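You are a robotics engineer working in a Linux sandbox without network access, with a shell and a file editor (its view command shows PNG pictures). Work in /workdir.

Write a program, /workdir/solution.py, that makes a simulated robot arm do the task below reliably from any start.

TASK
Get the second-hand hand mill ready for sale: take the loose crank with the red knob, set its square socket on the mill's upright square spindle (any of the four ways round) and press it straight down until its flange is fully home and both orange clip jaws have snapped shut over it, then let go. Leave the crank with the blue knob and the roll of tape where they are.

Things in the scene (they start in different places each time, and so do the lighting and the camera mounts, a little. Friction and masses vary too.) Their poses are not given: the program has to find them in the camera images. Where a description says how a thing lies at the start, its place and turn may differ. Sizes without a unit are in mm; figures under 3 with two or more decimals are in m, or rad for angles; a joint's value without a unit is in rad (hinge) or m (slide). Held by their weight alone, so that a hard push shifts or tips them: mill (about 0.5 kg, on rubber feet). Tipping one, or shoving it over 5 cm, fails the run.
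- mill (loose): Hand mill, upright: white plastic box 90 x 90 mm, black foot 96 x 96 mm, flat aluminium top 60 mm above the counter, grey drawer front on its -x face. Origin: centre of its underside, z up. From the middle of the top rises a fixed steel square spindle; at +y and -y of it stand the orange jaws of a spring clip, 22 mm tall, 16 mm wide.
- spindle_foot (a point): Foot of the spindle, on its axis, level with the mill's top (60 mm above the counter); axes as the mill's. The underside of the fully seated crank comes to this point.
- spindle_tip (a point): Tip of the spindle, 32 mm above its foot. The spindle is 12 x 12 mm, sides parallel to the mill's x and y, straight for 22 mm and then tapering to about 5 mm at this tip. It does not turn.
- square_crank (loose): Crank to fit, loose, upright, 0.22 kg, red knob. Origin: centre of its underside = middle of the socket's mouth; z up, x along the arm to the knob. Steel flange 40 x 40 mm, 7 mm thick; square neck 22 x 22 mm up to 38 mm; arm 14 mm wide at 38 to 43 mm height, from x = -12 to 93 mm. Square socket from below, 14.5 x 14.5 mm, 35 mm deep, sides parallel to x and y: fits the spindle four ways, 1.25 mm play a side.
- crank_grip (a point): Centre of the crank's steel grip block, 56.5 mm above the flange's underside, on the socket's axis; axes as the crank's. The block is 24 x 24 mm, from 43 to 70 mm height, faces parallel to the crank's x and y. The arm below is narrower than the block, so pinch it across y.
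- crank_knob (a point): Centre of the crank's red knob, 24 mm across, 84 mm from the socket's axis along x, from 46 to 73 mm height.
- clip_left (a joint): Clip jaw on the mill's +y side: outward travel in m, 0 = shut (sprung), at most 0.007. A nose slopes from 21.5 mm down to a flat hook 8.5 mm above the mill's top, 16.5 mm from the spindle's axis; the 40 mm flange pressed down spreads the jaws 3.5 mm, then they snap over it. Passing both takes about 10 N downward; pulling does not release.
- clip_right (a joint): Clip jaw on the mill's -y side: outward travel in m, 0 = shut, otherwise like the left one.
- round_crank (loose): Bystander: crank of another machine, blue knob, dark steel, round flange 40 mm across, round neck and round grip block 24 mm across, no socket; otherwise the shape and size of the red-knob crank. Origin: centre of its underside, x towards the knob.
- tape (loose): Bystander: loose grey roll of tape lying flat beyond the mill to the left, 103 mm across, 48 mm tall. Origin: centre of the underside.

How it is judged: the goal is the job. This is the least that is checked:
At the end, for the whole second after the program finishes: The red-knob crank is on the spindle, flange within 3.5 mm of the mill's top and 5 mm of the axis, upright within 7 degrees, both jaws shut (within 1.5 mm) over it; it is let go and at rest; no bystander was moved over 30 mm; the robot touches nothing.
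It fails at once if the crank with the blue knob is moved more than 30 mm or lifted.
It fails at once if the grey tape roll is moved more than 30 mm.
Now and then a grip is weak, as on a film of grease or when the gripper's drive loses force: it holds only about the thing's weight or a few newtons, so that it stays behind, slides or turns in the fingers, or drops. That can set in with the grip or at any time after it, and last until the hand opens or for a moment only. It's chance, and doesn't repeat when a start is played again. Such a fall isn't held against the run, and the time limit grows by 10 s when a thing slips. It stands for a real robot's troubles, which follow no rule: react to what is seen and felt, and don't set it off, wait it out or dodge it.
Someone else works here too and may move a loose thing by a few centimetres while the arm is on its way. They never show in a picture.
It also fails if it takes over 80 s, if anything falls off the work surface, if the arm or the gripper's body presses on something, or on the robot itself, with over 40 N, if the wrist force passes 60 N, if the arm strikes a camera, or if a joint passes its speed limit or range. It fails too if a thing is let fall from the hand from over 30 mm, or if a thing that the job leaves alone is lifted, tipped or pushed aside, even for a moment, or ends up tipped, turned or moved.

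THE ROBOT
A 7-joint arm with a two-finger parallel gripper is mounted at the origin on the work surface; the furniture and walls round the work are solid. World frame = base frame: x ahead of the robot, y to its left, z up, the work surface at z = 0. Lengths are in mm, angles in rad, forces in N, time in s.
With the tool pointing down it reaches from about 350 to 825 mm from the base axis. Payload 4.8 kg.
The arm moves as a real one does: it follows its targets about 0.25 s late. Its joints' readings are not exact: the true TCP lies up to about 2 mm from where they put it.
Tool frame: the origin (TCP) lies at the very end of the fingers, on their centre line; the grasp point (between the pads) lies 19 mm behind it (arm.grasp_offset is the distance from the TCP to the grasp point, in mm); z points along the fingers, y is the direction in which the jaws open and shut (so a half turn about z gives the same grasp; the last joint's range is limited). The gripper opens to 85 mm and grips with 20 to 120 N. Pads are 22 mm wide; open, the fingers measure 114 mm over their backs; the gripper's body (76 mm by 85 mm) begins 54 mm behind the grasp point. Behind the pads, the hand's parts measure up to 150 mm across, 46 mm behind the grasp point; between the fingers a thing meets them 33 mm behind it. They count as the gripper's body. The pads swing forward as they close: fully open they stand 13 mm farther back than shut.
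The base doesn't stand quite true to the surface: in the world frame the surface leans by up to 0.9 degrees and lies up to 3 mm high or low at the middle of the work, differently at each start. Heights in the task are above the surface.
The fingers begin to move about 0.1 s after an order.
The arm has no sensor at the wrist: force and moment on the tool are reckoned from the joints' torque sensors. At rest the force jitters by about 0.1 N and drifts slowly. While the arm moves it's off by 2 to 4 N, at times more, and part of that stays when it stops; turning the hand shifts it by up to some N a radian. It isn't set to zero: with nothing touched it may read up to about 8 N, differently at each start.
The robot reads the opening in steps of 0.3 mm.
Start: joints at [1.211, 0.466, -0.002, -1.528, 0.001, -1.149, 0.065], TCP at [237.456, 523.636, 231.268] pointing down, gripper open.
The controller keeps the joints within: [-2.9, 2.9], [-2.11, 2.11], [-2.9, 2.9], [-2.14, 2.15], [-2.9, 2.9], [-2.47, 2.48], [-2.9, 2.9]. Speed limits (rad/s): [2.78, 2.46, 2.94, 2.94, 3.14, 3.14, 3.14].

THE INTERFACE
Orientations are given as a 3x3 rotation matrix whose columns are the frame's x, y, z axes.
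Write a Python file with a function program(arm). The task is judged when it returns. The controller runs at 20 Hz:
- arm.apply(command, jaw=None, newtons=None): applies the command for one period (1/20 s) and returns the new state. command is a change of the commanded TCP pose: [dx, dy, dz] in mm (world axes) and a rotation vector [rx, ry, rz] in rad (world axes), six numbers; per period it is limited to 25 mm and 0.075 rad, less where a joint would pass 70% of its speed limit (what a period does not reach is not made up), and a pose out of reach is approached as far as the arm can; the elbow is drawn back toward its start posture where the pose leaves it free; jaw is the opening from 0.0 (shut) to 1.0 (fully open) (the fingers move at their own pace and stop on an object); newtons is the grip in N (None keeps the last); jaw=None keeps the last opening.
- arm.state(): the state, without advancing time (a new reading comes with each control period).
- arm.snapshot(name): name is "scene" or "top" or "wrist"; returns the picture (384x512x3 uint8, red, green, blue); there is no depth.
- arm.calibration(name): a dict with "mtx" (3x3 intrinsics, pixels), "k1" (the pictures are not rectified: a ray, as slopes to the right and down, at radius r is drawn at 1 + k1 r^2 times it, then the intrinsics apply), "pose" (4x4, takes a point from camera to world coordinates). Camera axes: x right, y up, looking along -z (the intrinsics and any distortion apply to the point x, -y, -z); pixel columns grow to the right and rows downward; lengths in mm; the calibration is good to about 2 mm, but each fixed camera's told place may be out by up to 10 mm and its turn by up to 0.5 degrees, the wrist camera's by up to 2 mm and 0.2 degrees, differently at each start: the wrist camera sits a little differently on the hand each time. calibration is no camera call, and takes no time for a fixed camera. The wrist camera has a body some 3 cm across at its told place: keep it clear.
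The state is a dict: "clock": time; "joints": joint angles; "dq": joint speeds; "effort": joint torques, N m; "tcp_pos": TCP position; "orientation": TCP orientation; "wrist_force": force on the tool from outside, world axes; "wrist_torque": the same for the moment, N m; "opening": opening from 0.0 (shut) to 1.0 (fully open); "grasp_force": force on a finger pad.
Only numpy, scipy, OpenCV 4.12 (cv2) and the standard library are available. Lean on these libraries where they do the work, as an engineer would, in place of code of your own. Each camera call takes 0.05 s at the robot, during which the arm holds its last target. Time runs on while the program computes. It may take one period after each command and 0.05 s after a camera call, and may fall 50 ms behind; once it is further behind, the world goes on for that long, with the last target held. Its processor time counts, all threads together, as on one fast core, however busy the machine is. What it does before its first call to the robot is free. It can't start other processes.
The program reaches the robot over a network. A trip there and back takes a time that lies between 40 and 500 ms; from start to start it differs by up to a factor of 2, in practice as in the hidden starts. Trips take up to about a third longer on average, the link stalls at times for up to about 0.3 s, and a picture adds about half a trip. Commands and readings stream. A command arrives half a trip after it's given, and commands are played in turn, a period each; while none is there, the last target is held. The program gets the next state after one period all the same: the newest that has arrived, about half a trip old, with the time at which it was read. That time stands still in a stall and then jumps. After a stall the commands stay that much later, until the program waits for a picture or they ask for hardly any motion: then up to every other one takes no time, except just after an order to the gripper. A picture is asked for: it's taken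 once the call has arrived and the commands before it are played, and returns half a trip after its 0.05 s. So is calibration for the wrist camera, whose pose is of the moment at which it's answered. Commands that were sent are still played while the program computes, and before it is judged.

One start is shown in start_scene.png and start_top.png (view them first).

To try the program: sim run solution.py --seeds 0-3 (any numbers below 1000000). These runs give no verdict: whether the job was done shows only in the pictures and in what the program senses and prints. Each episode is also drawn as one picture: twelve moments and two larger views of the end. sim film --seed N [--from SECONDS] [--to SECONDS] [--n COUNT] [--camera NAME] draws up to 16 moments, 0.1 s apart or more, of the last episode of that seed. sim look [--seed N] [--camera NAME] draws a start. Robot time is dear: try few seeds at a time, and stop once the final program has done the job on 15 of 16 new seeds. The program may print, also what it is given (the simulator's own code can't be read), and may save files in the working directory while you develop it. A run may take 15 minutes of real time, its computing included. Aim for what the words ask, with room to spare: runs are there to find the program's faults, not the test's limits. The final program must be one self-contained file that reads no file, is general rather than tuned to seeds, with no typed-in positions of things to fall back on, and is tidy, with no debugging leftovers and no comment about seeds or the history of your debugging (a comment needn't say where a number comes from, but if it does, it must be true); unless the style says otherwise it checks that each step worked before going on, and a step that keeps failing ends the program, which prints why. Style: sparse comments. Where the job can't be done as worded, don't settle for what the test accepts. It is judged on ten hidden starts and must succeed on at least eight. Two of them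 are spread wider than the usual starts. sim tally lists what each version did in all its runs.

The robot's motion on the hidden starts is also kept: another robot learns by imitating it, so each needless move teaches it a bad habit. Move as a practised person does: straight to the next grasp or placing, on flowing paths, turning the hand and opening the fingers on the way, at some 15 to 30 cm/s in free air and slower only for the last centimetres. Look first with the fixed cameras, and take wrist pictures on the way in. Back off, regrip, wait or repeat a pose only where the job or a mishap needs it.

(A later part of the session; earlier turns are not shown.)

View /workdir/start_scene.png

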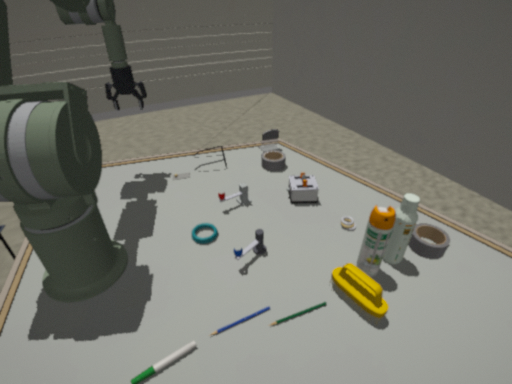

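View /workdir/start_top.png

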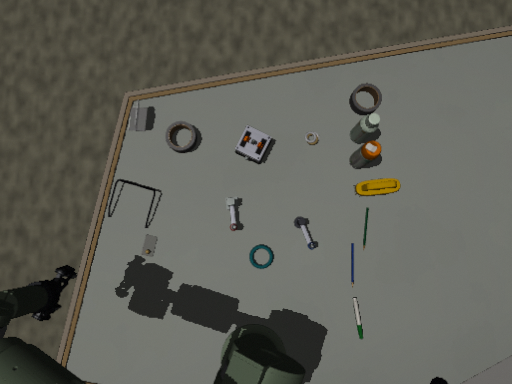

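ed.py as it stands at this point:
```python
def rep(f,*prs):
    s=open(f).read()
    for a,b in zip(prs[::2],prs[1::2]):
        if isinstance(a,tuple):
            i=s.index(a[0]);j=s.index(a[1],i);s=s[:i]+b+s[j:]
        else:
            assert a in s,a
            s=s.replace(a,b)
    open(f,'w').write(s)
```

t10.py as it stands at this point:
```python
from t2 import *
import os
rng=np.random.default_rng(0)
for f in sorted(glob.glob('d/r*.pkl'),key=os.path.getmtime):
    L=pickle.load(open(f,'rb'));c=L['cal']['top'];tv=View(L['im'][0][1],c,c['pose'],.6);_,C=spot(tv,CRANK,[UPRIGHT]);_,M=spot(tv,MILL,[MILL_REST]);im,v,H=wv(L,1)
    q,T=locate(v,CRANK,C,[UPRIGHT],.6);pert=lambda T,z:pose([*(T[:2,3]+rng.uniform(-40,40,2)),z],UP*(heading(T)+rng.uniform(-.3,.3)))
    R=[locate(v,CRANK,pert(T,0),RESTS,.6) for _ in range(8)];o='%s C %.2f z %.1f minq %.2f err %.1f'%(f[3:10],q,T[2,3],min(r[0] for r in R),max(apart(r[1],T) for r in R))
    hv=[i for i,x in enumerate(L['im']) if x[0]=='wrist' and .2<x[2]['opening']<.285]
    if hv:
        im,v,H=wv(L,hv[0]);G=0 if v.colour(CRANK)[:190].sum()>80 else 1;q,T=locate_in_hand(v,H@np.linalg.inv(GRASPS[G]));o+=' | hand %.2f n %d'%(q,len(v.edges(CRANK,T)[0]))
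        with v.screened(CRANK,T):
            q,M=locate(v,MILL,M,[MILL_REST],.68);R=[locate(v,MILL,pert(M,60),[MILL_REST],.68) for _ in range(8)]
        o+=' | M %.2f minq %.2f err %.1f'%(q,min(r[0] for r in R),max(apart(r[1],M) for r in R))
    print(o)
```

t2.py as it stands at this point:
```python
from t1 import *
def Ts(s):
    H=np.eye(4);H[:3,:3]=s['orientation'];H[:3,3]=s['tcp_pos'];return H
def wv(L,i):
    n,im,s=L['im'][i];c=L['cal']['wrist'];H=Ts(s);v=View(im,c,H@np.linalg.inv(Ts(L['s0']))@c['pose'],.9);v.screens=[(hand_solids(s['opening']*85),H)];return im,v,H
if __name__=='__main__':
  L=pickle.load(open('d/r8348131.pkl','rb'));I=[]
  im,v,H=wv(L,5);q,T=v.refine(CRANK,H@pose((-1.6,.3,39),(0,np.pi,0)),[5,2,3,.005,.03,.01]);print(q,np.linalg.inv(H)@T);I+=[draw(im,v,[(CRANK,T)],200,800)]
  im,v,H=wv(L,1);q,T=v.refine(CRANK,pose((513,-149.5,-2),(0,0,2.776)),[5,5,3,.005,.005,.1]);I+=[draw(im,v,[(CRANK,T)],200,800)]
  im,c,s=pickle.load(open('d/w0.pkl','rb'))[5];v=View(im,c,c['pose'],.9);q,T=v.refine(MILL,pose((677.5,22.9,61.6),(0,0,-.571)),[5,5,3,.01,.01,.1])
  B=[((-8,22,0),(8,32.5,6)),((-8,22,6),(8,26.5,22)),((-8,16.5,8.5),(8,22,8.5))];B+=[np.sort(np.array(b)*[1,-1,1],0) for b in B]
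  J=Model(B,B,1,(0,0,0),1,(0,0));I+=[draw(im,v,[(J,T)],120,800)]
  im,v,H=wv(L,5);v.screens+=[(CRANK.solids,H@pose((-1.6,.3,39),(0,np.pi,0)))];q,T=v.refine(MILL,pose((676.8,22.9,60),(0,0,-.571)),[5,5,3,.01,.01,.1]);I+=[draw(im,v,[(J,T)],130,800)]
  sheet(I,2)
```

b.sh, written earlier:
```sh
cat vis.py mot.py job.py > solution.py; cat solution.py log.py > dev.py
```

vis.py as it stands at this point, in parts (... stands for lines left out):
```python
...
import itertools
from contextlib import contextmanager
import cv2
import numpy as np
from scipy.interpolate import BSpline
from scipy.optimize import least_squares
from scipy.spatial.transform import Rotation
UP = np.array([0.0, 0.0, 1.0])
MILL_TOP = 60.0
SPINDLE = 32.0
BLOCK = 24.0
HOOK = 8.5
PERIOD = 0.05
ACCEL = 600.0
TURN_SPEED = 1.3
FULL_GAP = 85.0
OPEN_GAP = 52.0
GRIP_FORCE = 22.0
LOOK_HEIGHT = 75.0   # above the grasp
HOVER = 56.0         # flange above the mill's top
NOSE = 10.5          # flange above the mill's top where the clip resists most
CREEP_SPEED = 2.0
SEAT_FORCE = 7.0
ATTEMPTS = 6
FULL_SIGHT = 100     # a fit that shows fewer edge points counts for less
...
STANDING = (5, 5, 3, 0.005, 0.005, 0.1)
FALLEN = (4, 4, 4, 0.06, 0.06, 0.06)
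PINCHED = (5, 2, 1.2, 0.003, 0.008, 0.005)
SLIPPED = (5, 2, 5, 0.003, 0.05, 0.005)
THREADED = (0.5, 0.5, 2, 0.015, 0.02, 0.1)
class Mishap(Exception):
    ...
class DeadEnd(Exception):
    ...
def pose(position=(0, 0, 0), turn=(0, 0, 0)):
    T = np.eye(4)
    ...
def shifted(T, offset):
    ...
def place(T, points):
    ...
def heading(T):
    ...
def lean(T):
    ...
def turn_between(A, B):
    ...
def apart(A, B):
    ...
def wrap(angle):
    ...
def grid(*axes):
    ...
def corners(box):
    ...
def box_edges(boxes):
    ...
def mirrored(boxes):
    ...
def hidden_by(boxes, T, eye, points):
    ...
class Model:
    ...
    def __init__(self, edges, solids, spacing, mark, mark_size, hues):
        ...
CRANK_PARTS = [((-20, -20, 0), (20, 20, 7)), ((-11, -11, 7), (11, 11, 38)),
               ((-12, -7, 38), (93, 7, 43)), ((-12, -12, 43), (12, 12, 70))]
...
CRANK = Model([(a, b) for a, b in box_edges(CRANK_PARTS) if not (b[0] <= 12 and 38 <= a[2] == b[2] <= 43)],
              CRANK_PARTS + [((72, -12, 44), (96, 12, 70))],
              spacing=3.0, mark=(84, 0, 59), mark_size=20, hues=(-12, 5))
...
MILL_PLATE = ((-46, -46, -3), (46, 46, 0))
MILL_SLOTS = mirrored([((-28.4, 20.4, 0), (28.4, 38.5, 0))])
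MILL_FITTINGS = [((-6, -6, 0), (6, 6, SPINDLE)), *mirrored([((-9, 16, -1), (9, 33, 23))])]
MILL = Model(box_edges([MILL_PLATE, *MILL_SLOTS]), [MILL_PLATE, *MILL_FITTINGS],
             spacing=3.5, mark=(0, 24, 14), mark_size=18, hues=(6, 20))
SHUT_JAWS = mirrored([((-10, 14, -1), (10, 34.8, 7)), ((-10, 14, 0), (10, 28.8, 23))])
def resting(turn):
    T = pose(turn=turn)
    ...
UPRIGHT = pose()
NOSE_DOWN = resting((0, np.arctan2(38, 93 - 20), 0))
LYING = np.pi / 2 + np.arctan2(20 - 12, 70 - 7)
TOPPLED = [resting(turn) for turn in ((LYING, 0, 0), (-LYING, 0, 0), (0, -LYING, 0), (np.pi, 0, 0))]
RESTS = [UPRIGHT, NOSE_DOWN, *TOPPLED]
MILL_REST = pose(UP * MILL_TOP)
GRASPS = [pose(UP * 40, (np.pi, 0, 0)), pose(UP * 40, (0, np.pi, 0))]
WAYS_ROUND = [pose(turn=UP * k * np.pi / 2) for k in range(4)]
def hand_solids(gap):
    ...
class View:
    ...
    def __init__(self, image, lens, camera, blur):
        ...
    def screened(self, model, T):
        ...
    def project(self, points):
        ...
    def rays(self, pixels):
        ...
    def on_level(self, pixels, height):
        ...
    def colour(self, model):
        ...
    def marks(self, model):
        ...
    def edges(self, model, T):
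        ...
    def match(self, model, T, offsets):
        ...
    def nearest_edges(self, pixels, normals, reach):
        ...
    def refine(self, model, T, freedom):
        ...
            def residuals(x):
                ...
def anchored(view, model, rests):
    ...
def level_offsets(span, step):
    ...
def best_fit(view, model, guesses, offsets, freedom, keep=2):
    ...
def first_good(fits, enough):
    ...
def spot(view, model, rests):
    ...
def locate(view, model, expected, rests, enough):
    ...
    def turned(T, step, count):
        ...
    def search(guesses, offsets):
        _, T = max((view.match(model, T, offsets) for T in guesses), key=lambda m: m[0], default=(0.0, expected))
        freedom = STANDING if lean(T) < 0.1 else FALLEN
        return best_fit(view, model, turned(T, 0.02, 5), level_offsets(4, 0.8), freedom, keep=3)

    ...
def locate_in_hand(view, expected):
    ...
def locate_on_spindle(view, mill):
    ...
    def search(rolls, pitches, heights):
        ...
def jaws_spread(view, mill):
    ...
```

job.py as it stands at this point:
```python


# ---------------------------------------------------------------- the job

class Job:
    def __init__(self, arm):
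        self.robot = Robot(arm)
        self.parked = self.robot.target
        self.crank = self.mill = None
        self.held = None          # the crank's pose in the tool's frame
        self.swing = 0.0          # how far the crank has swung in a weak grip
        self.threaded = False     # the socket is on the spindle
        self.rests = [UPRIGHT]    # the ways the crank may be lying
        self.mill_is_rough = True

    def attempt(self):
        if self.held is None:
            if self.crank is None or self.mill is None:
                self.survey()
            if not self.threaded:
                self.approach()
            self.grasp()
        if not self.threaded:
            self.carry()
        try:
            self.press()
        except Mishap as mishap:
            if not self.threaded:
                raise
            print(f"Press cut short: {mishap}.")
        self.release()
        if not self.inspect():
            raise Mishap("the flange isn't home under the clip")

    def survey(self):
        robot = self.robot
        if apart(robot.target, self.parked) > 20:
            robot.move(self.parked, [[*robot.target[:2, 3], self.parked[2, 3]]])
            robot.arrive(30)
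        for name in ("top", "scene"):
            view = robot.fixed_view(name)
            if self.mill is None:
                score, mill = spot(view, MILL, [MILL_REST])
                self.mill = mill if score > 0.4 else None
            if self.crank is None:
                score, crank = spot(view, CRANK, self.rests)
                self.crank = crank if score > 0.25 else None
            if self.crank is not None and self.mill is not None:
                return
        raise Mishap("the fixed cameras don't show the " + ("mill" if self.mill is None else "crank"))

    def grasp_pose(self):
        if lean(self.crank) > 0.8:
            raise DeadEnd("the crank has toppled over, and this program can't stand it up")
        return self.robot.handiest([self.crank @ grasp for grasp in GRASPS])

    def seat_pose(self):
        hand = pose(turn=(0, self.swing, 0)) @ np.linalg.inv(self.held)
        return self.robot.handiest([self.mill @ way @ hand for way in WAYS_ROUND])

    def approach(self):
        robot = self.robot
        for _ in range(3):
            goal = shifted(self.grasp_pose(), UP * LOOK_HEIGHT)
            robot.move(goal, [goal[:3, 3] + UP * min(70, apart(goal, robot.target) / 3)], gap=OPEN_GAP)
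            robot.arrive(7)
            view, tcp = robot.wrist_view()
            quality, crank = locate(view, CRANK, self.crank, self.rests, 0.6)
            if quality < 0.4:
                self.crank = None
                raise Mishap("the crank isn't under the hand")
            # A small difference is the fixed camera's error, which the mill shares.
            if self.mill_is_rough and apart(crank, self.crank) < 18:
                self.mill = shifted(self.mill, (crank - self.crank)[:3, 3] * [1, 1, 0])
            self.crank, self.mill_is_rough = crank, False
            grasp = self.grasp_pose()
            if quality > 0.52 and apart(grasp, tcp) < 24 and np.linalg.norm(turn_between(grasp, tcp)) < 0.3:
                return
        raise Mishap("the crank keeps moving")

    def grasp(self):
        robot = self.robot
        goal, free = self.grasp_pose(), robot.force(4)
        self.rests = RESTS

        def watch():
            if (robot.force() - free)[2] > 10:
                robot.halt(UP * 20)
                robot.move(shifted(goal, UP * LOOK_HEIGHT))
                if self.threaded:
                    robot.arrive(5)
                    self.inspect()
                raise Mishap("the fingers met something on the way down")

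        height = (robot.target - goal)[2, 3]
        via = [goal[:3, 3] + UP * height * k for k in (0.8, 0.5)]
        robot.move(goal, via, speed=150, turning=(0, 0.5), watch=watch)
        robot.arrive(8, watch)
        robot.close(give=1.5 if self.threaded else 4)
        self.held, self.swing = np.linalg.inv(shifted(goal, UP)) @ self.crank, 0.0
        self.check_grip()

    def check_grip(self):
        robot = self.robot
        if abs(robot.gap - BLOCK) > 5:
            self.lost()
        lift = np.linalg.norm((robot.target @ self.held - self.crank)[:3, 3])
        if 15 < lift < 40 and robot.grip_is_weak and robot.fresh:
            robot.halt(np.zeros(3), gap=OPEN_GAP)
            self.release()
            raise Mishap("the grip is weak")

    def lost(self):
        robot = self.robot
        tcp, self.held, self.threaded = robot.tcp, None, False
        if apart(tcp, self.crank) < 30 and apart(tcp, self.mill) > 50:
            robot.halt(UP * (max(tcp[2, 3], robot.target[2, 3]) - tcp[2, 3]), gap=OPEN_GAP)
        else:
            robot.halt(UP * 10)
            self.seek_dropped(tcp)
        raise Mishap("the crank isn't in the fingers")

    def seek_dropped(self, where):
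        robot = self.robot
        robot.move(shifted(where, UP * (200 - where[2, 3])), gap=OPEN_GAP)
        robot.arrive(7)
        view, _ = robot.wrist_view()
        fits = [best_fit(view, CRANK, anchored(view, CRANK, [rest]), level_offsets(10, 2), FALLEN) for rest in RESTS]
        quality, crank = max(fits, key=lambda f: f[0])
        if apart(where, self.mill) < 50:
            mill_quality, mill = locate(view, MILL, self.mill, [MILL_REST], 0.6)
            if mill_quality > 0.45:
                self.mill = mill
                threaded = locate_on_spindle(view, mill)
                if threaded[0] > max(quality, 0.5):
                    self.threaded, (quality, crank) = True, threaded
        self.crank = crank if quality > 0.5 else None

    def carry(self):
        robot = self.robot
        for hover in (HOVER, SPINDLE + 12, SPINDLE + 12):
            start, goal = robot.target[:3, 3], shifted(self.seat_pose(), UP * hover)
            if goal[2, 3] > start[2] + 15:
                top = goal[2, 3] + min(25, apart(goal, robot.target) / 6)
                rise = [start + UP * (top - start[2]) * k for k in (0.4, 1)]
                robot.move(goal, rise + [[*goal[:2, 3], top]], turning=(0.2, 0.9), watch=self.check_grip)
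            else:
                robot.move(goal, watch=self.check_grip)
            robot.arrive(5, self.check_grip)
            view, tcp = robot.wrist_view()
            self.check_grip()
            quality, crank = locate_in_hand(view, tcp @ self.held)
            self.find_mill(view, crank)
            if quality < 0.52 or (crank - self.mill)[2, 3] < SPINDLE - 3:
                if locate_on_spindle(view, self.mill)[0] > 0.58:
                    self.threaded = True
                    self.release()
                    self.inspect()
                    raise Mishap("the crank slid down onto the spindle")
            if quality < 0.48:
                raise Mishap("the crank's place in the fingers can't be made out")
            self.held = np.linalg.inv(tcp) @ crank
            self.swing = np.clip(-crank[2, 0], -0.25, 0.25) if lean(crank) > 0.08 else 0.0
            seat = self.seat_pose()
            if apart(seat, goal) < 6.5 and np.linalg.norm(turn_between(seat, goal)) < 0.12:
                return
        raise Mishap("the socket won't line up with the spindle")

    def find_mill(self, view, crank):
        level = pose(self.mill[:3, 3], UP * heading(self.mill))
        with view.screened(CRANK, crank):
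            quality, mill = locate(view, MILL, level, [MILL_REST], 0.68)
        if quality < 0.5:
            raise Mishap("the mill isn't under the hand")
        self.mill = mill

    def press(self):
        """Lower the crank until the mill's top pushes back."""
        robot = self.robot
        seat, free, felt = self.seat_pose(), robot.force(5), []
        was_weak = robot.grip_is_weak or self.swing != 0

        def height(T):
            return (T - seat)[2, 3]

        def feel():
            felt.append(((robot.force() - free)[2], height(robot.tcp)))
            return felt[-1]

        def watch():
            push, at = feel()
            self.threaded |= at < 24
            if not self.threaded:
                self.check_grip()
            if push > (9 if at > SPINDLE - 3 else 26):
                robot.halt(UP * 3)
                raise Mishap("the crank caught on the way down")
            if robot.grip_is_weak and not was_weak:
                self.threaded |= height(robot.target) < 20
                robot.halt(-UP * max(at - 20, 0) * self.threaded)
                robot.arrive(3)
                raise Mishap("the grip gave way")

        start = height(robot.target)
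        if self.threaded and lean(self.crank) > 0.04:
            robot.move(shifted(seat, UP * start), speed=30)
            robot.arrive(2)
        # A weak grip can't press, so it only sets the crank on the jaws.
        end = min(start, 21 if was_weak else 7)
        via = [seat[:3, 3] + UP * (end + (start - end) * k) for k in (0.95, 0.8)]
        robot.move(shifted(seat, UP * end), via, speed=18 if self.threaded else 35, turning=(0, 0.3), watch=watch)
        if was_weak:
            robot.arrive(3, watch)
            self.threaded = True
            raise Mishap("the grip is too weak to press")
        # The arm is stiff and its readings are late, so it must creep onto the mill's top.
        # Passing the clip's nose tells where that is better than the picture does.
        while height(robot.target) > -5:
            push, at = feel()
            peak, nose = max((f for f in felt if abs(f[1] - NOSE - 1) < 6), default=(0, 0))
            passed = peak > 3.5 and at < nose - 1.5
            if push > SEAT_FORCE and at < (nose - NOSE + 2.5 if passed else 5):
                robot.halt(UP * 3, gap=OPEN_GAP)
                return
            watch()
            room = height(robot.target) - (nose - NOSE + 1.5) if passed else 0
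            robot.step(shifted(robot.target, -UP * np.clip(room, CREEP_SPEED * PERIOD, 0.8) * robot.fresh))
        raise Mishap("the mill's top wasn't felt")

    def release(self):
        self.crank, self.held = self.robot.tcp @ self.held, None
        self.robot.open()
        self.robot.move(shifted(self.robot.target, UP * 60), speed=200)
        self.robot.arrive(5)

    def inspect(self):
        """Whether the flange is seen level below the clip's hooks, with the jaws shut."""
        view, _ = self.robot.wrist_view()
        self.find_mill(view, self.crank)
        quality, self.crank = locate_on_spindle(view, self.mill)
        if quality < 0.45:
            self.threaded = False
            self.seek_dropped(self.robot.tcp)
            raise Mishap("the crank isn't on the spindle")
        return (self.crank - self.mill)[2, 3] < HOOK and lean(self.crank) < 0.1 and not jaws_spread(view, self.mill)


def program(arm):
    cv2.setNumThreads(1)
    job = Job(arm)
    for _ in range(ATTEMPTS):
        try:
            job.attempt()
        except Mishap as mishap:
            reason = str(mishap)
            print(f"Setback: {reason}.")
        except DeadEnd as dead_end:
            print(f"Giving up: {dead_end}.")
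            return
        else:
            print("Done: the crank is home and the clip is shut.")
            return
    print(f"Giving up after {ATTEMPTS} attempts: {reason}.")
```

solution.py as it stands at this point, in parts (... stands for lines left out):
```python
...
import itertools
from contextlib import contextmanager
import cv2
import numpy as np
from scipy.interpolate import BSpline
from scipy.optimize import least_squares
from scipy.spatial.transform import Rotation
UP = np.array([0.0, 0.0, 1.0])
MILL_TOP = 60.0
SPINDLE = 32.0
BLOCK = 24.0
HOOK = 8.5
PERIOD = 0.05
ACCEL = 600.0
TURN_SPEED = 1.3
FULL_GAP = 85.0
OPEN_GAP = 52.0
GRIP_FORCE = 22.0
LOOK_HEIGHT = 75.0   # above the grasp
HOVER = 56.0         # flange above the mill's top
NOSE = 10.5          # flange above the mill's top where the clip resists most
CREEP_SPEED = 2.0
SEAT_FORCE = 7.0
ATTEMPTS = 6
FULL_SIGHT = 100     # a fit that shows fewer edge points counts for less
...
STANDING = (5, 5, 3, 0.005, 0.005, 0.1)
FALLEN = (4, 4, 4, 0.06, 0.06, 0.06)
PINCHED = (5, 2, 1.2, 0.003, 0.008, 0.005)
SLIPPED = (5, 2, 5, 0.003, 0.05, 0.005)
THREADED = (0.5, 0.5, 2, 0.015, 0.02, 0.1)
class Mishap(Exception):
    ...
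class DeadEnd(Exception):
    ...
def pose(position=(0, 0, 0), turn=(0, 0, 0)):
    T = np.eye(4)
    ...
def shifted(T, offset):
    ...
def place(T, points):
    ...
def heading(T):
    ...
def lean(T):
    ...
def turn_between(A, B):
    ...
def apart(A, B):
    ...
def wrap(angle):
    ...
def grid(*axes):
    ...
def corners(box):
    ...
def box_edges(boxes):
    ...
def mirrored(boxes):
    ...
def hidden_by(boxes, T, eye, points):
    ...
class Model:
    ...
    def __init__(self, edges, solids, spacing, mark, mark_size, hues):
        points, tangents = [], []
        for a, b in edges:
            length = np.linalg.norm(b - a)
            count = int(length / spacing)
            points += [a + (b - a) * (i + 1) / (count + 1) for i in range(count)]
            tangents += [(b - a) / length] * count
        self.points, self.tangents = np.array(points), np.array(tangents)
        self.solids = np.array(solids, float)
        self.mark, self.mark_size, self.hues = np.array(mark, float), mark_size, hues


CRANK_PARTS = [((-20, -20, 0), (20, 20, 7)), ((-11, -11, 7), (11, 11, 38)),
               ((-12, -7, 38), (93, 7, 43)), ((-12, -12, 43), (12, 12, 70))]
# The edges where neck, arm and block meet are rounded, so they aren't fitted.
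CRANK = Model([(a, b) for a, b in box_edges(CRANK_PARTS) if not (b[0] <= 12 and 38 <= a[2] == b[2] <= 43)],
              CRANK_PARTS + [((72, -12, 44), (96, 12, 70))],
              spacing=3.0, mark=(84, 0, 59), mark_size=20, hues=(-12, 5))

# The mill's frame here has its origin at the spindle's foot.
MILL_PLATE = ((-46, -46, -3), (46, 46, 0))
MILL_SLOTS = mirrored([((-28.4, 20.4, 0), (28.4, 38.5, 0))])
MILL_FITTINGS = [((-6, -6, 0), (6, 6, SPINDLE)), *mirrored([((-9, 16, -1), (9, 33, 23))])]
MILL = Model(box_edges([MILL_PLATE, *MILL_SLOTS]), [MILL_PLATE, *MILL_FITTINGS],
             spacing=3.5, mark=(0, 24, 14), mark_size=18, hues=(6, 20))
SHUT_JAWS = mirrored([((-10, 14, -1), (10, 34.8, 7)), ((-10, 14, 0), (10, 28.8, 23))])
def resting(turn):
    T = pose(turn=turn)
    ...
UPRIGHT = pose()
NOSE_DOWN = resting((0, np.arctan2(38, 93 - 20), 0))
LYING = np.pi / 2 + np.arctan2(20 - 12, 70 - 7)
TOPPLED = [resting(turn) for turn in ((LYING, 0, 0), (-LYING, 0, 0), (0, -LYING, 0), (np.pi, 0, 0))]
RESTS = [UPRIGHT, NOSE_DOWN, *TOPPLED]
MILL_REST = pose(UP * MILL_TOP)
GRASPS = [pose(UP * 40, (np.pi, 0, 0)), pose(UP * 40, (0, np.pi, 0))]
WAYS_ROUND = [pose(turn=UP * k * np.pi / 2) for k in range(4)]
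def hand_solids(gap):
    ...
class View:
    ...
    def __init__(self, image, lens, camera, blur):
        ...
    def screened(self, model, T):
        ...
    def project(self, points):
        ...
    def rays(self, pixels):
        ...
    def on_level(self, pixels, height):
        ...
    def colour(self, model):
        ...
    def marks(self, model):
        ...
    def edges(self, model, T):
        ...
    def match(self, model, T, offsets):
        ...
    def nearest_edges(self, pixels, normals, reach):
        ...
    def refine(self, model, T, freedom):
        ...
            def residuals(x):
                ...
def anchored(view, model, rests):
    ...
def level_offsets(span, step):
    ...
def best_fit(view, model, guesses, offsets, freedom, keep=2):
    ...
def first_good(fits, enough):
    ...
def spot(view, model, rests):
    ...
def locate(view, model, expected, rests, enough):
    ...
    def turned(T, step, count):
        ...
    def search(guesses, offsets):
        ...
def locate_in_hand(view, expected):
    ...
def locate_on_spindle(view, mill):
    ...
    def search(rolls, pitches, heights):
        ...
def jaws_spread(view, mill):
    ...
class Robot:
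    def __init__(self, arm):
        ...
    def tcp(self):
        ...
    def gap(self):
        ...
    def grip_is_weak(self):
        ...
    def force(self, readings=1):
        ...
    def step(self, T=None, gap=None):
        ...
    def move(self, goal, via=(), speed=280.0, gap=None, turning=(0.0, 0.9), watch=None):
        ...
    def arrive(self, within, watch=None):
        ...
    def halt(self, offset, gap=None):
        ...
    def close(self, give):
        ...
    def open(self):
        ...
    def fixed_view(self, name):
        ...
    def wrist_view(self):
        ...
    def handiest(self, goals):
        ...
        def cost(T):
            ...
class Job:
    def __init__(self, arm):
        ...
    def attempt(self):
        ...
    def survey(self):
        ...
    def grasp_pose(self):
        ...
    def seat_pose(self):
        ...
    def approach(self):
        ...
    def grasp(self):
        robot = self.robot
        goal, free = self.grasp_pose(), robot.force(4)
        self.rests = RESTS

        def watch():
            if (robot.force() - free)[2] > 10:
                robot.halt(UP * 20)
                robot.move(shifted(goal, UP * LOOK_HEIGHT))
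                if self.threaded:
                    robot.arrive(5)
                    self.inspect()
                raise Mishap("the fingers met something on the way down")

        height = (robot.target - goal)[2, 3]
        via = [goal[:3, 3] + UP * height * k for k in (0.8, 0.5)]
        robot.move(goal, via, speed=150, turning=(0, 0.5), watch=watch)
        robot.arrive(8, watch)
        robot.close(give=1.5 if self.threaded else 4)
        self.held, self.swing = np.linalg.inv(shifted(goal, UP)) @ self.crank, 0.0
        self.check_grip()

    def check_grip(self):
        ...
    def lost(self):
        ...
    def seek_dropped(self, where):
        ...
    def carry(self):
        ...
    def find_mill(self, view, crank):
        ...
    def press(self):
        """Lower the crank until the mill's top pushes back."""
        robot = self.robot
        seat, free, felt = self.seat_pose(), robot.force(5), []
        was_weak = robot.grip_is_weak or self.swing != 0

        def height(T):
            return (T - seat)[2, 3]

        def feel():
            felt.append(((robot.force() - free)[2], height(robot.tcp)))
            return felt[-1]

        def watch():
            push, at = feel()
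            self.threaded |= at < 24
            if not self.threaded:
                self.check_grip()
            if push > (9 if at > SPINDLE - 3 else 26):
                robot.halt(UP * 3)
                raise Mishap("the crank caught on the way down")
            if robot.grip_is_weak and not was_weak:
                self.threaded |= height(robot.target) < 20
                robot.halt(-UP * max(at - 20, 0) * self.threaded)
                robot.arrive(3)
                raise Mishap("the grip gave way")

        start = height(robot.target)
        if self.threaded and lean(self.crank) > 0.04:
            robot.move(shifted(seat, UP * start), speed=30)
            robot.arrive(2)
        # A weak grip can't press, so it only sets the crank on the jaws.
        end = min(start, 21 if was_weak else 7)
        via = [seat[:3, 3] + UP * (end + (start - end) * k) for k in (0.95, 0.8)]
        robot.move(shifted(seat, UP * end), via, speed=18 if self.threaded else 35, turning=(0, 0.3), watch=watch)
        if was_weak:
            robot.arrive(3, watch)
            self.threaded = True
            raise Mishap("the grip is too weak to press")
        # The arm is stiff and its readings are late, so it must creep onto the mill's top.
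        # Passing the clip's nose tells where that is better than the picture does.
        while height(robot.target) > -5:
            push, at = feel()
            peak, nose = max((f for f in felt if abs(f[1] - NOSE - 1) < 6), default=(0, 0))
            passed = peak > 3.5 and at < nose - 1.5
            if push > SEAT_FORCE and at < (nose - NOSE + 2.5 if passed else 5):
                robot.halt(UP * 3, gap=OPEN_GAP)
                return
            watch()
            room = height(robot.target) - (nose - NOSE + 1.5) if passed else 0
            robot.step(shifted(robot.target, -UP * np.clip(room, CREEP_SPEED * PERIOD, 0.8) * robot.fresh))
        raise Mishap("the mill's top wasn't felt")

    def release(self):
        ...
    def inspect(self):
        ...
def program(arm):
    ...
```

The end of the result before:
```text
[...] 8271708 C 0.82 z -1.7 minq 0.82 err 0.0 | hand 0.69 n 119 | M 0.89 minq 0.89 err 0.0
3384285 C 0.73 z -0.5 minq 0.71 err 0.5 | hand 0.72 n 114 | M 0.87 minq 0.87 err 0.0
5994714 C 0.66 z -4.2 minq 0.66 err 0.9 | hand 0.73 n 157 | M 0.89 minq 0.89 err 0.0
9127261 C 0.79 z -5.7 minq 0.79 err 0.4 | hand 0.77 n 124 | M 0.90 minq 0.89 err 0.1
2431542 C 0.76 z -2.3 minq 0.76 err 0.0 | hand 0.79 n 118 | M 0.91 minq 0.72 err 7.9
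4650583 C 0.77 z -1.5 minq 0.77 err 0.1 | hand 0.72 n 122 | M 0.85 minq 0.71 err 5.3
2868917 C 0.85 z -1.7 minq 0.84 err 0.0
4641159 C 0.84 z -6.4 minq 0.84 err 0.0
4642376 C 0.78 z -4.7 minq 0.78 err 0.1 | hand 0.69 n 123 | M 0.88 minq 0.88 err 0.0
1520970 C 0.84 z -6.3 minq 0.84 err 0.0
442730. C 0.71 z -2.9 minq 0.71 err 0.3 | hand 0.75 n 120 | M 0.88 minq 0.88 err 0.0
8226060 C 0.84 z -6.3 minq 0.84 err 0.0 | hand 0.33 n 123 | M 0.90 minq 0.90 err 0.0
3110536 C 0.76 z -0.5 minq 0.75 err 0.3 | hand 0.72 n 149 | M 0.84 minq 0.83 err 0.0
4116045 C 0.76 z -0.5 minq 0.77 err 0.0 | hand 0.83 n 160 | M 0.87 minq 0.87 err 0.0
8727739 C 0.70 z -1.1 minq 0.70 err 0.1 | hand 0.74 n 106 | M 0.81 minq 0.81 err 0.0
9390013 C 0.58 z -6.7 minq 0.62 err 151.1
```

```bash
cd /workdir; python3 - <<'E'
from ed import rep
rep('vis.py',"        return best_fit(view, model, turned(T, 0.02, 5), level_offsets(4, 0.8), freedom, keep=3)\n",
'''        fit = best_fit(view, model, turned(T, 0.02, 5), level_offsets(12, 1), freedom, keep=3)
        # Parallel edges can stand in for each other, so look about once more from the fitted pose.
        return max(fit, best_fit(view, model, [fit[1]], level_offsets(12, 0.75), freedom), key=lambda f: f[0])
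''')
rep('job.py',"[MILL_REST], 0.68","[MILL_REST], 0.77")
E
sh b.sh; sed -i 's/\.68)/.77)/g' t10.py; echo "    if f[3:10]=='9390013':print([(round(r[0],2),round(lean(r[1]),1),len(v.edges(CRANK,r[1])[0])) for r in R])" >> t10.py; OMP_NUM_THREADS=1 python3 t10.py
```

```text
8348131 C 0.75 z -3.3 minq 0.72 err 0.3 | hand 0.77 n 99 | M 0.87 minq 0.87 err 0.0
7663392 C 0.71 z -4.4 minq 0.69 err 0.8 | hand 0.68 n 121 | M 0.87 minq 0.87 err 0.0
8062260 C 0.71 z -5.3 minq 0.70 err 1.5 | hand 0.77 n 106 | M 0.89 minq 0.83 err 2.5
8744279 C 0.76 z -5.6 minq 0.65 err 0.9 | hand 0.71 n 120 | M 0.90 minq 0.90 err 0.0
836035. C 0.63 z -7.2 minq 0.62 err 0.1 | hand 0.69 n 147 | M 0.81 minq 0.79 err 0.0
1090492 C 0.76 z -1.2 minq 0.68 err 0.6 | hand 0.73 n 124 | M 0.86 minq 0.86 err 0.0
3847490 C 0.79 z -3.3 minq 0.77 err 0.3 | hand 0.81 n 120 | M 0.88 minq 0.88 err 0.1
4133796 C 0.69 z -10.1 minq 0.67 err 0.3 | hand 0.67 n 149 | M 0.86 minq 0.86 err 0.0
4751263 C 0.64 z -7.7 minq 0.64 err 0.1 | hand 0.67 n 149 | M 0.81 minq 0.79 err 1.3
4336853 C 0.77 z -0.6 minq 0.77 err 0.1 | hand 0.61 n 149 | M 0.84 minq 0.83 err 0.0
9058621 C 0.71 z -3.2 minq 0.70 err 0.3 | hand 0.75 n 116 | M 0.83 minq 0.82 err 0.0
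698324. C 0.84 z -7.4 minq 0.84 err 0.3 | hand 0.76 n 124 | M 0.89 minq 0.89 err 0.0
1908898 C 0.73 z -5.6 minq 0.69 err 1.2 | hand 0.68 n 118 | M 0.87 minq 0.86 err 0.0
5221923 C 0.66 z -5.1 minq 0.66 err 0.3 | hand 0.68 n 148 | M 0.86 minq 0.85 err 0.1
7565551 C 0.77 z -4.3 minq 0.76 err 0.2 | hand 0.72 n 119 | M 0.91 minq 0.91 err 0.0
9885492 C 0.80 z -5.5 minq 0.79 err 0.1 | hand 0.70 n 122 | M 0.90 minq 0.90 err 0.0
1265256 C 0.77 z -1.6 minq 0.72 err 0.2 | hand 0.73 n 122 | M 0.85 minq 0.85 err 0.0
3659140 C 0.77 z -7.8 minq 0.75 err 0.6 | hand 0.61 n 148 | M 0.86 minq 0.86 err 0.1
8271708 C 0.84 z -1.8 minq 0.83 err 0.1 | hand 0.69 n 119 | M 0.89 minq 0.89 err 0.0
3384285 C 0.73 z -0.4 minq 0.71 err 0.6 | hand 0.72 n 114 | M 0.87 minq 0.87 err 0.0
5994714 C 0.67 z -4.1 minq 0.66 err 0.4 | hand 0.73 n 157 | M 0.89 minq 0.89 err 0.0
9127261 C 0.79 z -5.7 minq 0.78 err 0.2 | hand 0.77 n 124 | M 0.90 minq 0.90 err 0.0
2431542 C 0.75 z -2.4 minq 0.71 err 0.1 | hand 0.79 n 118 | M 0.91 minq 0.91 err 0.0
4650583 C 0.77 z -1.4 minq 0.77 err 0.0 | hand 0.72 n 122 | M 0.85 minq 0.85 err 0.0
2868917 C 0.85 z -1.5 minq 0.80 err 0.2
4641159 C 0.84 z -6.4 minq 0.83 err 0.2
4642376 C 0.81 z -6.2 minq 0.80 err 0.1 | hand 0.69 n 123 | M 0.88 minq 0.88 err 0.0
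1520970 C 0.84 z -6.3 minq 0.83 err 0.2
442730. C 0.72 z -1.8 minq 0.69 err 1.1 | hand 0.75 n 120 | M 0.88 minq 0.88 err 0.0
8226060 C 0.84 z -6.3 minq 0.83 err 0.3 | hand 0.33 n 123 | M 0.90 minq 0.90 err 0.0
3110536 C 0.76 z -0.5 minq 0.75 err 0.2 | hand 0.72 n 149 | M 0.85 minq 0.83 err 0.0
4116045 C 0.77 z -0.9 minq 0.76 err 0.1 | hand 0.83 n 160 | M 0.87 minq 0.86 err 0.1
8727739 C 0.70 z -1.0 minq 0.69 err 0.2 | hand 0.74 n 106 | M 0.82 minq 0.82 err 0.0
9390013 C 0.60 z -12.8 minq 0.60 err 0.5
[(np.float64(0.61), np.float64(0.0), 187), (np.float64(0.6), np.float64(0.0), 187), (np.float64(0.61), np.float64(0.0), 187), (np.float64(0.6), np.float64(0.0), 187), (np.float64(0.61), np.float64(0.0), 187), (np.float64(0.61), np.float64(0.0), 187), (np.float64(0.61), np.float64(0.0), 187), (np.float64(0.6), np.float64(0.0), 187)]
```

```bash
cd /workdir; python3 - <<'E'
from ed import rep
rep('vis.py',"        return max(fit, best_fit(view, model, [fit[1]], level_offsets(12, 0.75), freedom), key=lambda f: f[0])\n",
'''        again = shifted(fit[1], UP * (T - fit[1])[2, 3])
        return max(fit, best_fit(view, model, [again], level_offsets(12, 0.75), freedom), key=lambda f: f[0])
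''')
E
cat > t11.py <<'E'
from t2 import *
import os,vis
D=[]
for f in sorted(glob.glob('d/r*.pkl'),key=os.path.getmtime)[5:]:
    L=pickle.load(open(f,'rb'));c=L['cal']['top'];tv=View(L['im'][0][1],c,c['pose'],.6);D.append((spot(tv,CRANK,[UPRIGHT])[1],wv(L,1)[1]))
for ins in((0,0,0,0),(.2,.2,.2,.2),(.3,.3,.3,.3),(.1,.1,.3,.3),(.1,.1,.5,.3),(0,0,.4,.4)):
    P=[(np.add(a,(i,i,0)),np.subtract(b,(i,i,0))) for (a,b),i in zip(CRANK_PARTS,ins)]
    m=Model([(a,b) for a,b in box_edges(P) if not(b[0]<=12 and 38<=a[2]==b[2]<=43)],P+[((72,-12,44),(96,12,70))],3.,(84,0,59),20,(-12,5))
    R=np.array([(q,T[2,3]) for q,T in(locate(v,m,C,[UPRIGHT],.6) for C,v in D)]);print(ins,R.mean(0),R.std(0),R.min(0),R.max(0))
E
OMP_NUM_THREADS=1 python3 t11.py
```

```text
(0, 0, 0, 0) [ 0.75 -3.5 ] [0.07 2.34] [ 0.58 -8.29] [ 0.85 -0.35]
(0.2, 0.2, 0.2, 0.2) [ 0.76 -1.94] [0.06 2.37] [ 0.6  -6.55] [0.84 1.58]
(0.3, 0.3, 0.3, 0.3) [ 0.76 -1.05] [0.06 2.49] [ 0.61 -5.65] [0.85 2.51]
(0.1, 0.1, 0.3, 0.3) [ 0.77 -1.75] [0.05 2.42] [ 0.64 -6.35] [0.85 2.32]
(0.1, 0.1, 0.5, 0.3) [ 0.77 -1.92] [0.05 2.19] [ 0.64 -5.69] [0.84 2.36]
(0, 0, 0.4, 0.4) [ 0.77 -1.95] [0.04 2.19] [ 0.68 -6.58] [0.83 1.73]
```

```bash
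cd /workdir; python3 - <<'E'
from ed import rep
rep('vis.py',"CRANK_PARTS = [","# Arm and block are rounded: they look a little slimmer than they are, and their joints aren't fitted.\nCRANK_PARTS = [",
"((-12, -7, 38), (93, 7, 43)), ((-12, -12, 43), (12, 12, 70))]\n# The edges where neck, arm and block meet are rounded, so they aren't fitted.\n","((-11.6, -6.6, 38), (93, 6.6, 43)), ((-11.6, -11.6, 43), (11.6, 11.6, 70))]\n")
rep('job.py',"np.linalg.inv(shifted(goal, UP))","np.linalg.inv(goal)","21 if was_weak else 7","21 if was_weak else 7.5")
E
sh b.sh; OMP_NUM_THREADS=1 python3 t10.py | awk '/hand/{print $12}' | sort | head -4 | xargs; sim run solution.py --seeds 1003 | grep -v drawn; sim run solution.py --seeds 2000-2007 | grep -v -e drawn -e printed
```

```text
0.27 0.66 0.67 0.67
seed 1003: ran (18.75 s, 1.08 s of it while the program computed)
  peaks (forces smoothed over 0.04 s; joint_speed as a share of its limit): {'wrist_N': 19.02, 'joint_speed': 0.46}; upsets: ['square_crank was moved 34 mm at 3.3 s']
  printed:
    Done: the crank is home and the clip is shut.
1 run
seed 2000: ran (15.31 s, 1.03 s of it while the program computed)
  peaks (forces smoothed over 0.04 s; joint_speed as a share of its limit): {'wrist_N': 23.94, 'joint_speed': 0.45}; upsets: ['square_crank was moved 18 mm at 1.9 s']
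    Done: the crank is home and the clip is shut.
seed 2001: ran (16.71 s, 0.72 s of it while the program computed)
  peaks (forces smoothed over 0.04 s; joint_speed as a share of its limit): {'wrist_N': 10.28, 'joint_speed': 0.28}
    Done: the crank is home and the clip is shut.
seed 2002: ran (15.22 s, 0.75 s of it while the program computed)
  peaks (forces smoothed over 0.04 s; joint_speed as a share of its limit): {'wrist_N': 20.36, 'joint_speed': 0.3}
    Done: the crank is home and the clip is shut.
seed 2003: ran (15.16 s, 0.72 s of it while the program computed)
  peaks (forces smoothed over 0.04 s; joint_speed as a share of its limit): {'wrist_N': 11.36, 'joint_speed': 0.16}
    Done: the crank is home and the clip is shut.
seed 2004: ran (18.48 s, 1.08 s of it while the program computed)
  peaks (forces smoothed over 0.04 s; joint_speed as a share of its limit): {'wrist_N': 23.22, 'joint_speed': 0.39}; upsets: ['square_crank was moved 35 mm at 3.3 s']
    Done: the crank is home and the clip is shut.
seed 2005: ran (17.37 s, 1.11 s of it while the program computed)
  peaks (forces smoothed over 0.04 s; joint_speed as a share of its limit): {'wrist_N': 31.36, 'joint_speed': 0.26}; upsets: ['square_crank was moved 27 mm at 2.8 s']
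    Done: the crank is home and the clip is shut.
seed 2006: ran (17.32 s, 1.02 s of it while the program computed)
  peaks (forces smoothed over 0.04 s; joint_speed as a share of its limit): {'wrist_N': 10.33, 'joint_speed': 0.27}; upsets: ['square_crank was moved 24 mm at 2.2 s']
    Done: the crank is home and the clip is shut.
seed 2007: ran (16.62 s, 1.12 s of it while the program computed)
  peaks (forces smoothed over 0.04 s; joint_speed as a share of its limit): {'wrist_N': 14.18, 'joint_speed': 0.2}; upsets: ['square_crank was moved 34 mm at 2.0 s']
    Done: the crank is home and the clip is shut.
8 run
```

```bash
cd /workdir; sim run solution.py --seeds 2008-2015 | grep -v -e drawn -e printed; sim tally | tail -12; python3 - <<'E'
import cv2,glob,numpy as np
I=[cv2.putText(cv2.imread(glob.glob(f'pics/film_*_{s}.png')[0])[740:1060,110:430].copy(),str(s),(4,18),0,.6,(0,0,255),2) for s in range(2000,2016)]
cv2.imwrite('m.png',cv2.resize(np.vstack([np.hstack(I[i:i+4]) for i in range(0,16,4)]),None,fx=1.25,fy=1.25))
E
```

View /workdir/m.png

```text
seed 2008: ran (18.54 s, 0.75 s of it while the program computed)
  peaks (forces smoothed over 0.04 s; joint_speed as a share of its limit): {'wrist_N': 23.06, 'joint_speed': 0.31}
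    Done: the crank is home and the clip is shut.
seed 2009: ran (19.74 s, 1.12 s of it while the program computed)
  peaks (forces smoothed over 0.04 s; joint_speed as a share of its limit): {'wrist_N': 7.97, 'joint_speed': 0.28}; upsets: ['square_crank was moved 31 mm at 3.4 s']
    Done: the crank is home and the clip is shut.
seed 2010: ran (20.32 s, 1.25 s of it while the program computed)
  peaks (forces smoothed over 0.04 s; joint_speed as a share of its limit): {'wrist_N': 19.71, 'joint_speed': 0.27}
    Setback: the crank caught on the way down.
    Done: the crank is home and the clip is shut.
seed 2011: ran (14.85 s, 0.82 s of it while the program computed)
  peaks (forces smoothed over 0.04 s; joint_speed as a share of its limit): {'wrist_N': 9.13, 'joint_speed': 0.27}; upsets: ['square_crank was moved 30 mm at 2.5 s']
    Done: the crank is home and the clip is shut.
seed 2012: ran (15.11 s, 0.73 s of it while the program computed)
  peaks (forces smoothed over 0.04 s; joint_speed as a share of its limit): {'wrist_N': 23.15, 'joint_speed': 0.35}
    Done: the crank is home and the clip is shut.
seed 2013: ran (20.14 s, 1.18 s of it while the program computed)
  peaks (forces smoothed over 0.04 s; joint_speed as a share of its limit): {'wrist_N': 14.27, 'joint_speed': 0.29}; upsets: ['square_crank was moved 24 mm at 3.7 s']
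    Done: the crank is home and the clip is shut.
seed 2014: ran (16.52 s, 1.0 s of it while the program computed)
  peaks (forces smoothed over 0.04 s; joint_speed as a share of its limit): {'wrist_N': 19.48, 'joint_speed': 0.3}; upsets: ['square_crank was moved 28 mm at 2.4 s']
    Done: the crank is home and the clip is shut.
seed 2015: ran (18.35 s, 1.11 s of it while the program computed)
  peaks (forces smoothed over 0.04 s; joint_speed as a share of its limit): {'wrist_N': 16.8, 'joint_speed': 0.18}; upsets: ['square_crank was moved 31 mm at 2.4 s']
    Done: the crank is home and the clip is shut.
8 run
version 9, devf.py: 1 runs, on seeds 14; peak wrist force 50 N, highest fall 2 mm, largest shift of a thing to be left alone 0 mm
version 10, devf.py: 1 runs, on seeds 15; peak wrist force 3 N, highest fall 114 mm, largest shift of a thing to be left alone 0 mm
version 11, devf.py: 1 runs, on seeds 11; peak wrist force 2 N, highest fall 1 mm, largest shift of a thing to be left alone 0 mm
version 12, devf.py: 1 runs, on seeds 12; peak wrist force 16 N, highest fall 2 mm, largest shift of a thing to be left alone 0 mm
version 13, devf.py: 1 runs, on seeds 11; peak wrist force 13 N, highest fall 29 mm, largest shift of a thing to be left alone 0 mm
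version 14, devf.py: 1 runs, on seeds 8; peak wrist force 14 N, highest fall 4 mm, largest shift of a thing to be left alone 0 mm
version 15, devf.py: 1 runs, on seeds 11; peak wrist force 17 N, highest fall 36 mm, largest shift of a thing to be left alone 0 mm
version 16, devf.py: 1 runs, on seeds 6; peak wrist force 17 N, highest fall 0 mm, largest shift of a thing to be left alone 0 mm
version 17, devf.py: 1 runs, on seeds 5; peak wrist force 20 N, highest fall 0 mm, largest shift of a thing to be left alone 0 mm
version 18, solution.py: 8 runs, on seeds 1000-1007; peak wrist force 37 N, highest fall 0 mm, largest shift of a thing to be left alone 0 mm
version 19, dev.py: 2 runs, on seeds 1003,1005; peak wrist force 29 N, highest fall 0 mm, largest shift of a thing to be left alone 0 mm
version 20, solution.py as it stands: 17 runs, on seeds 1003,2000-2015; peak wrist force 31 N, highest fall 0 mm, largest shift of a thing to be left alone 0 mm
```

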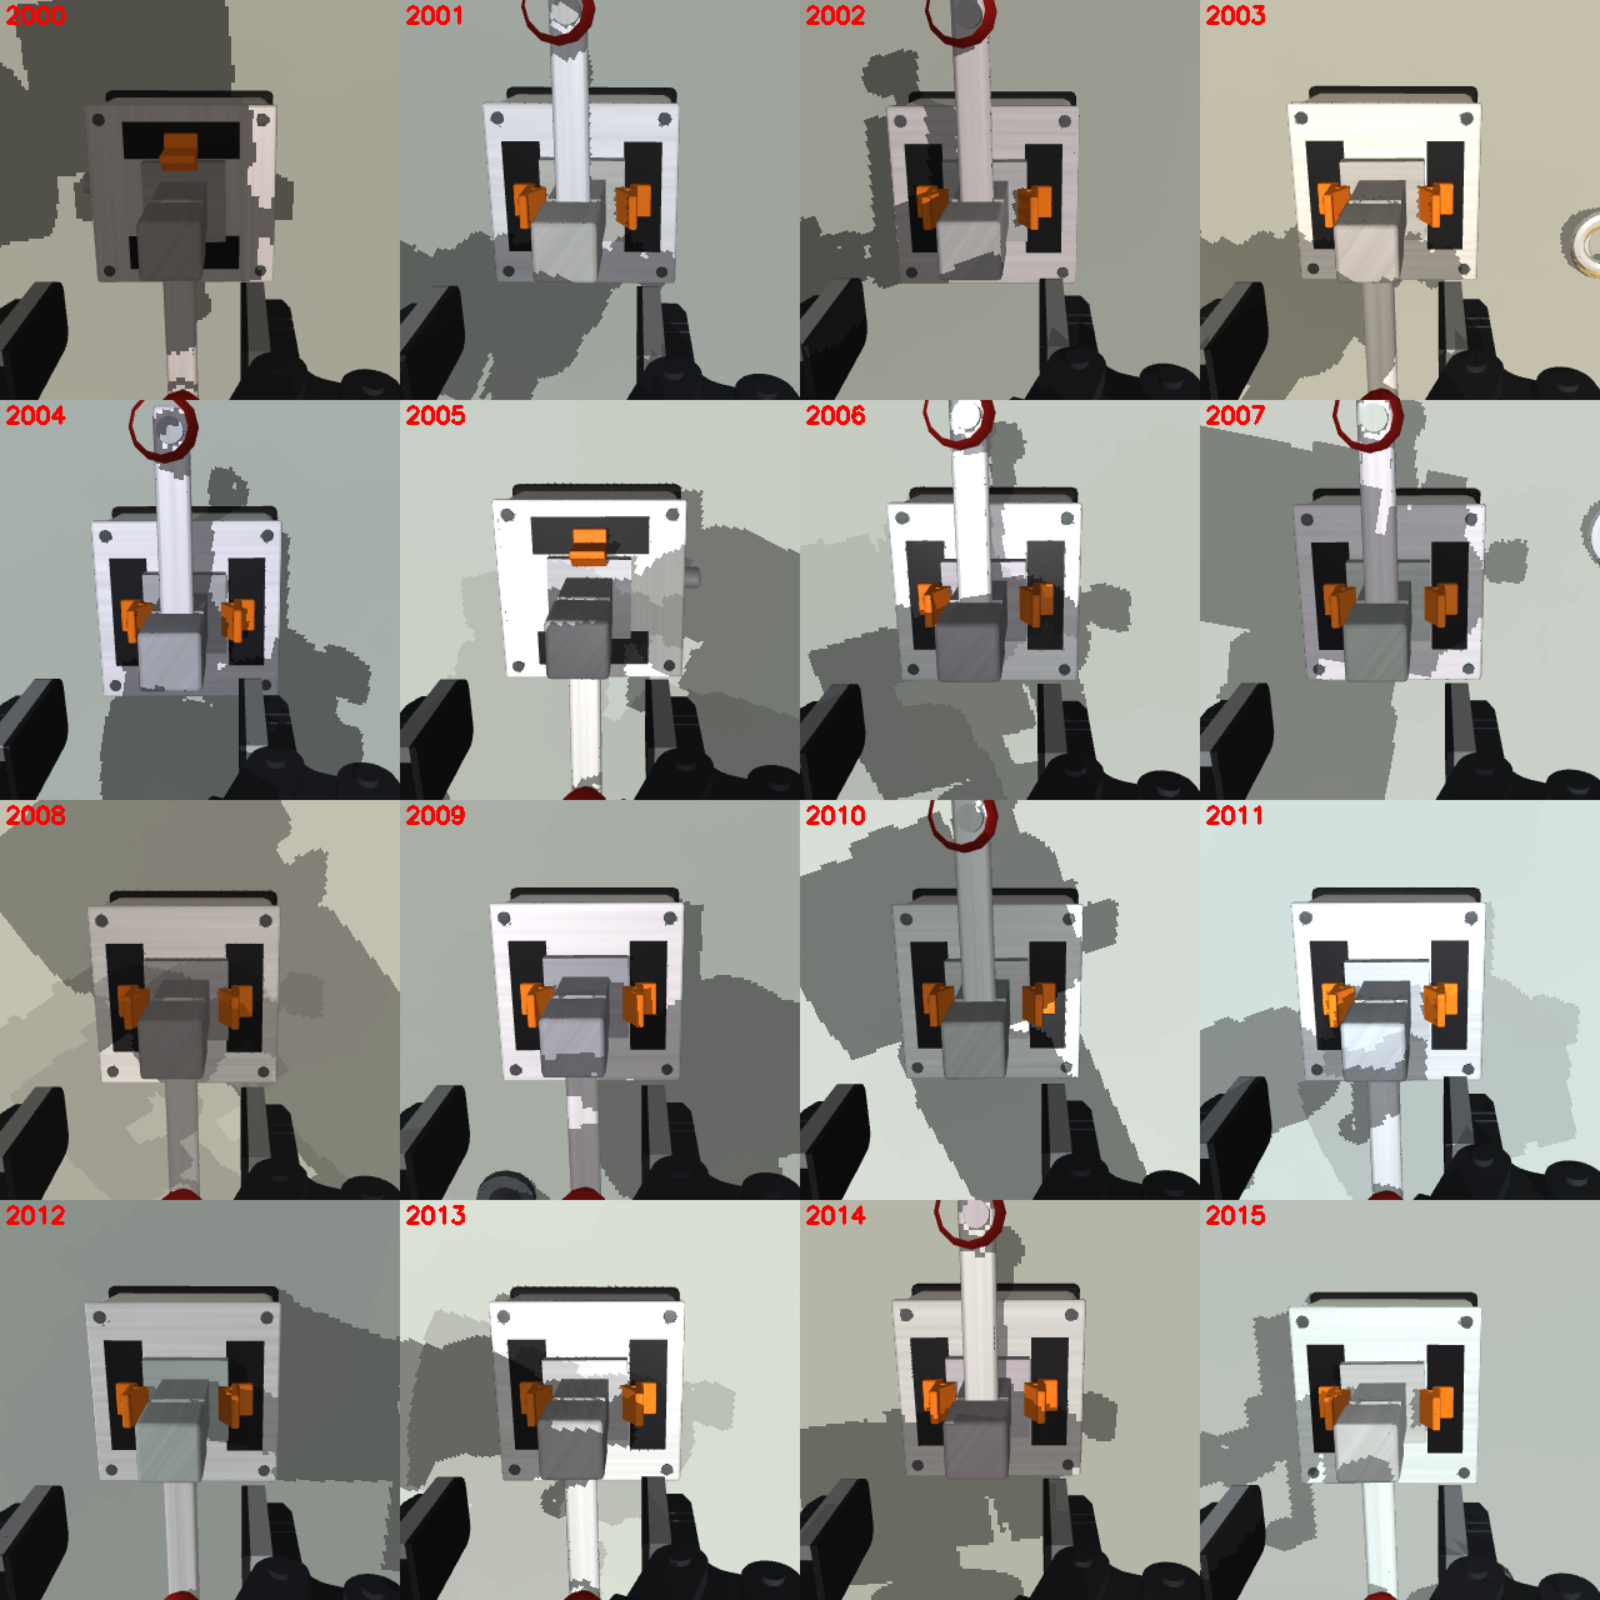

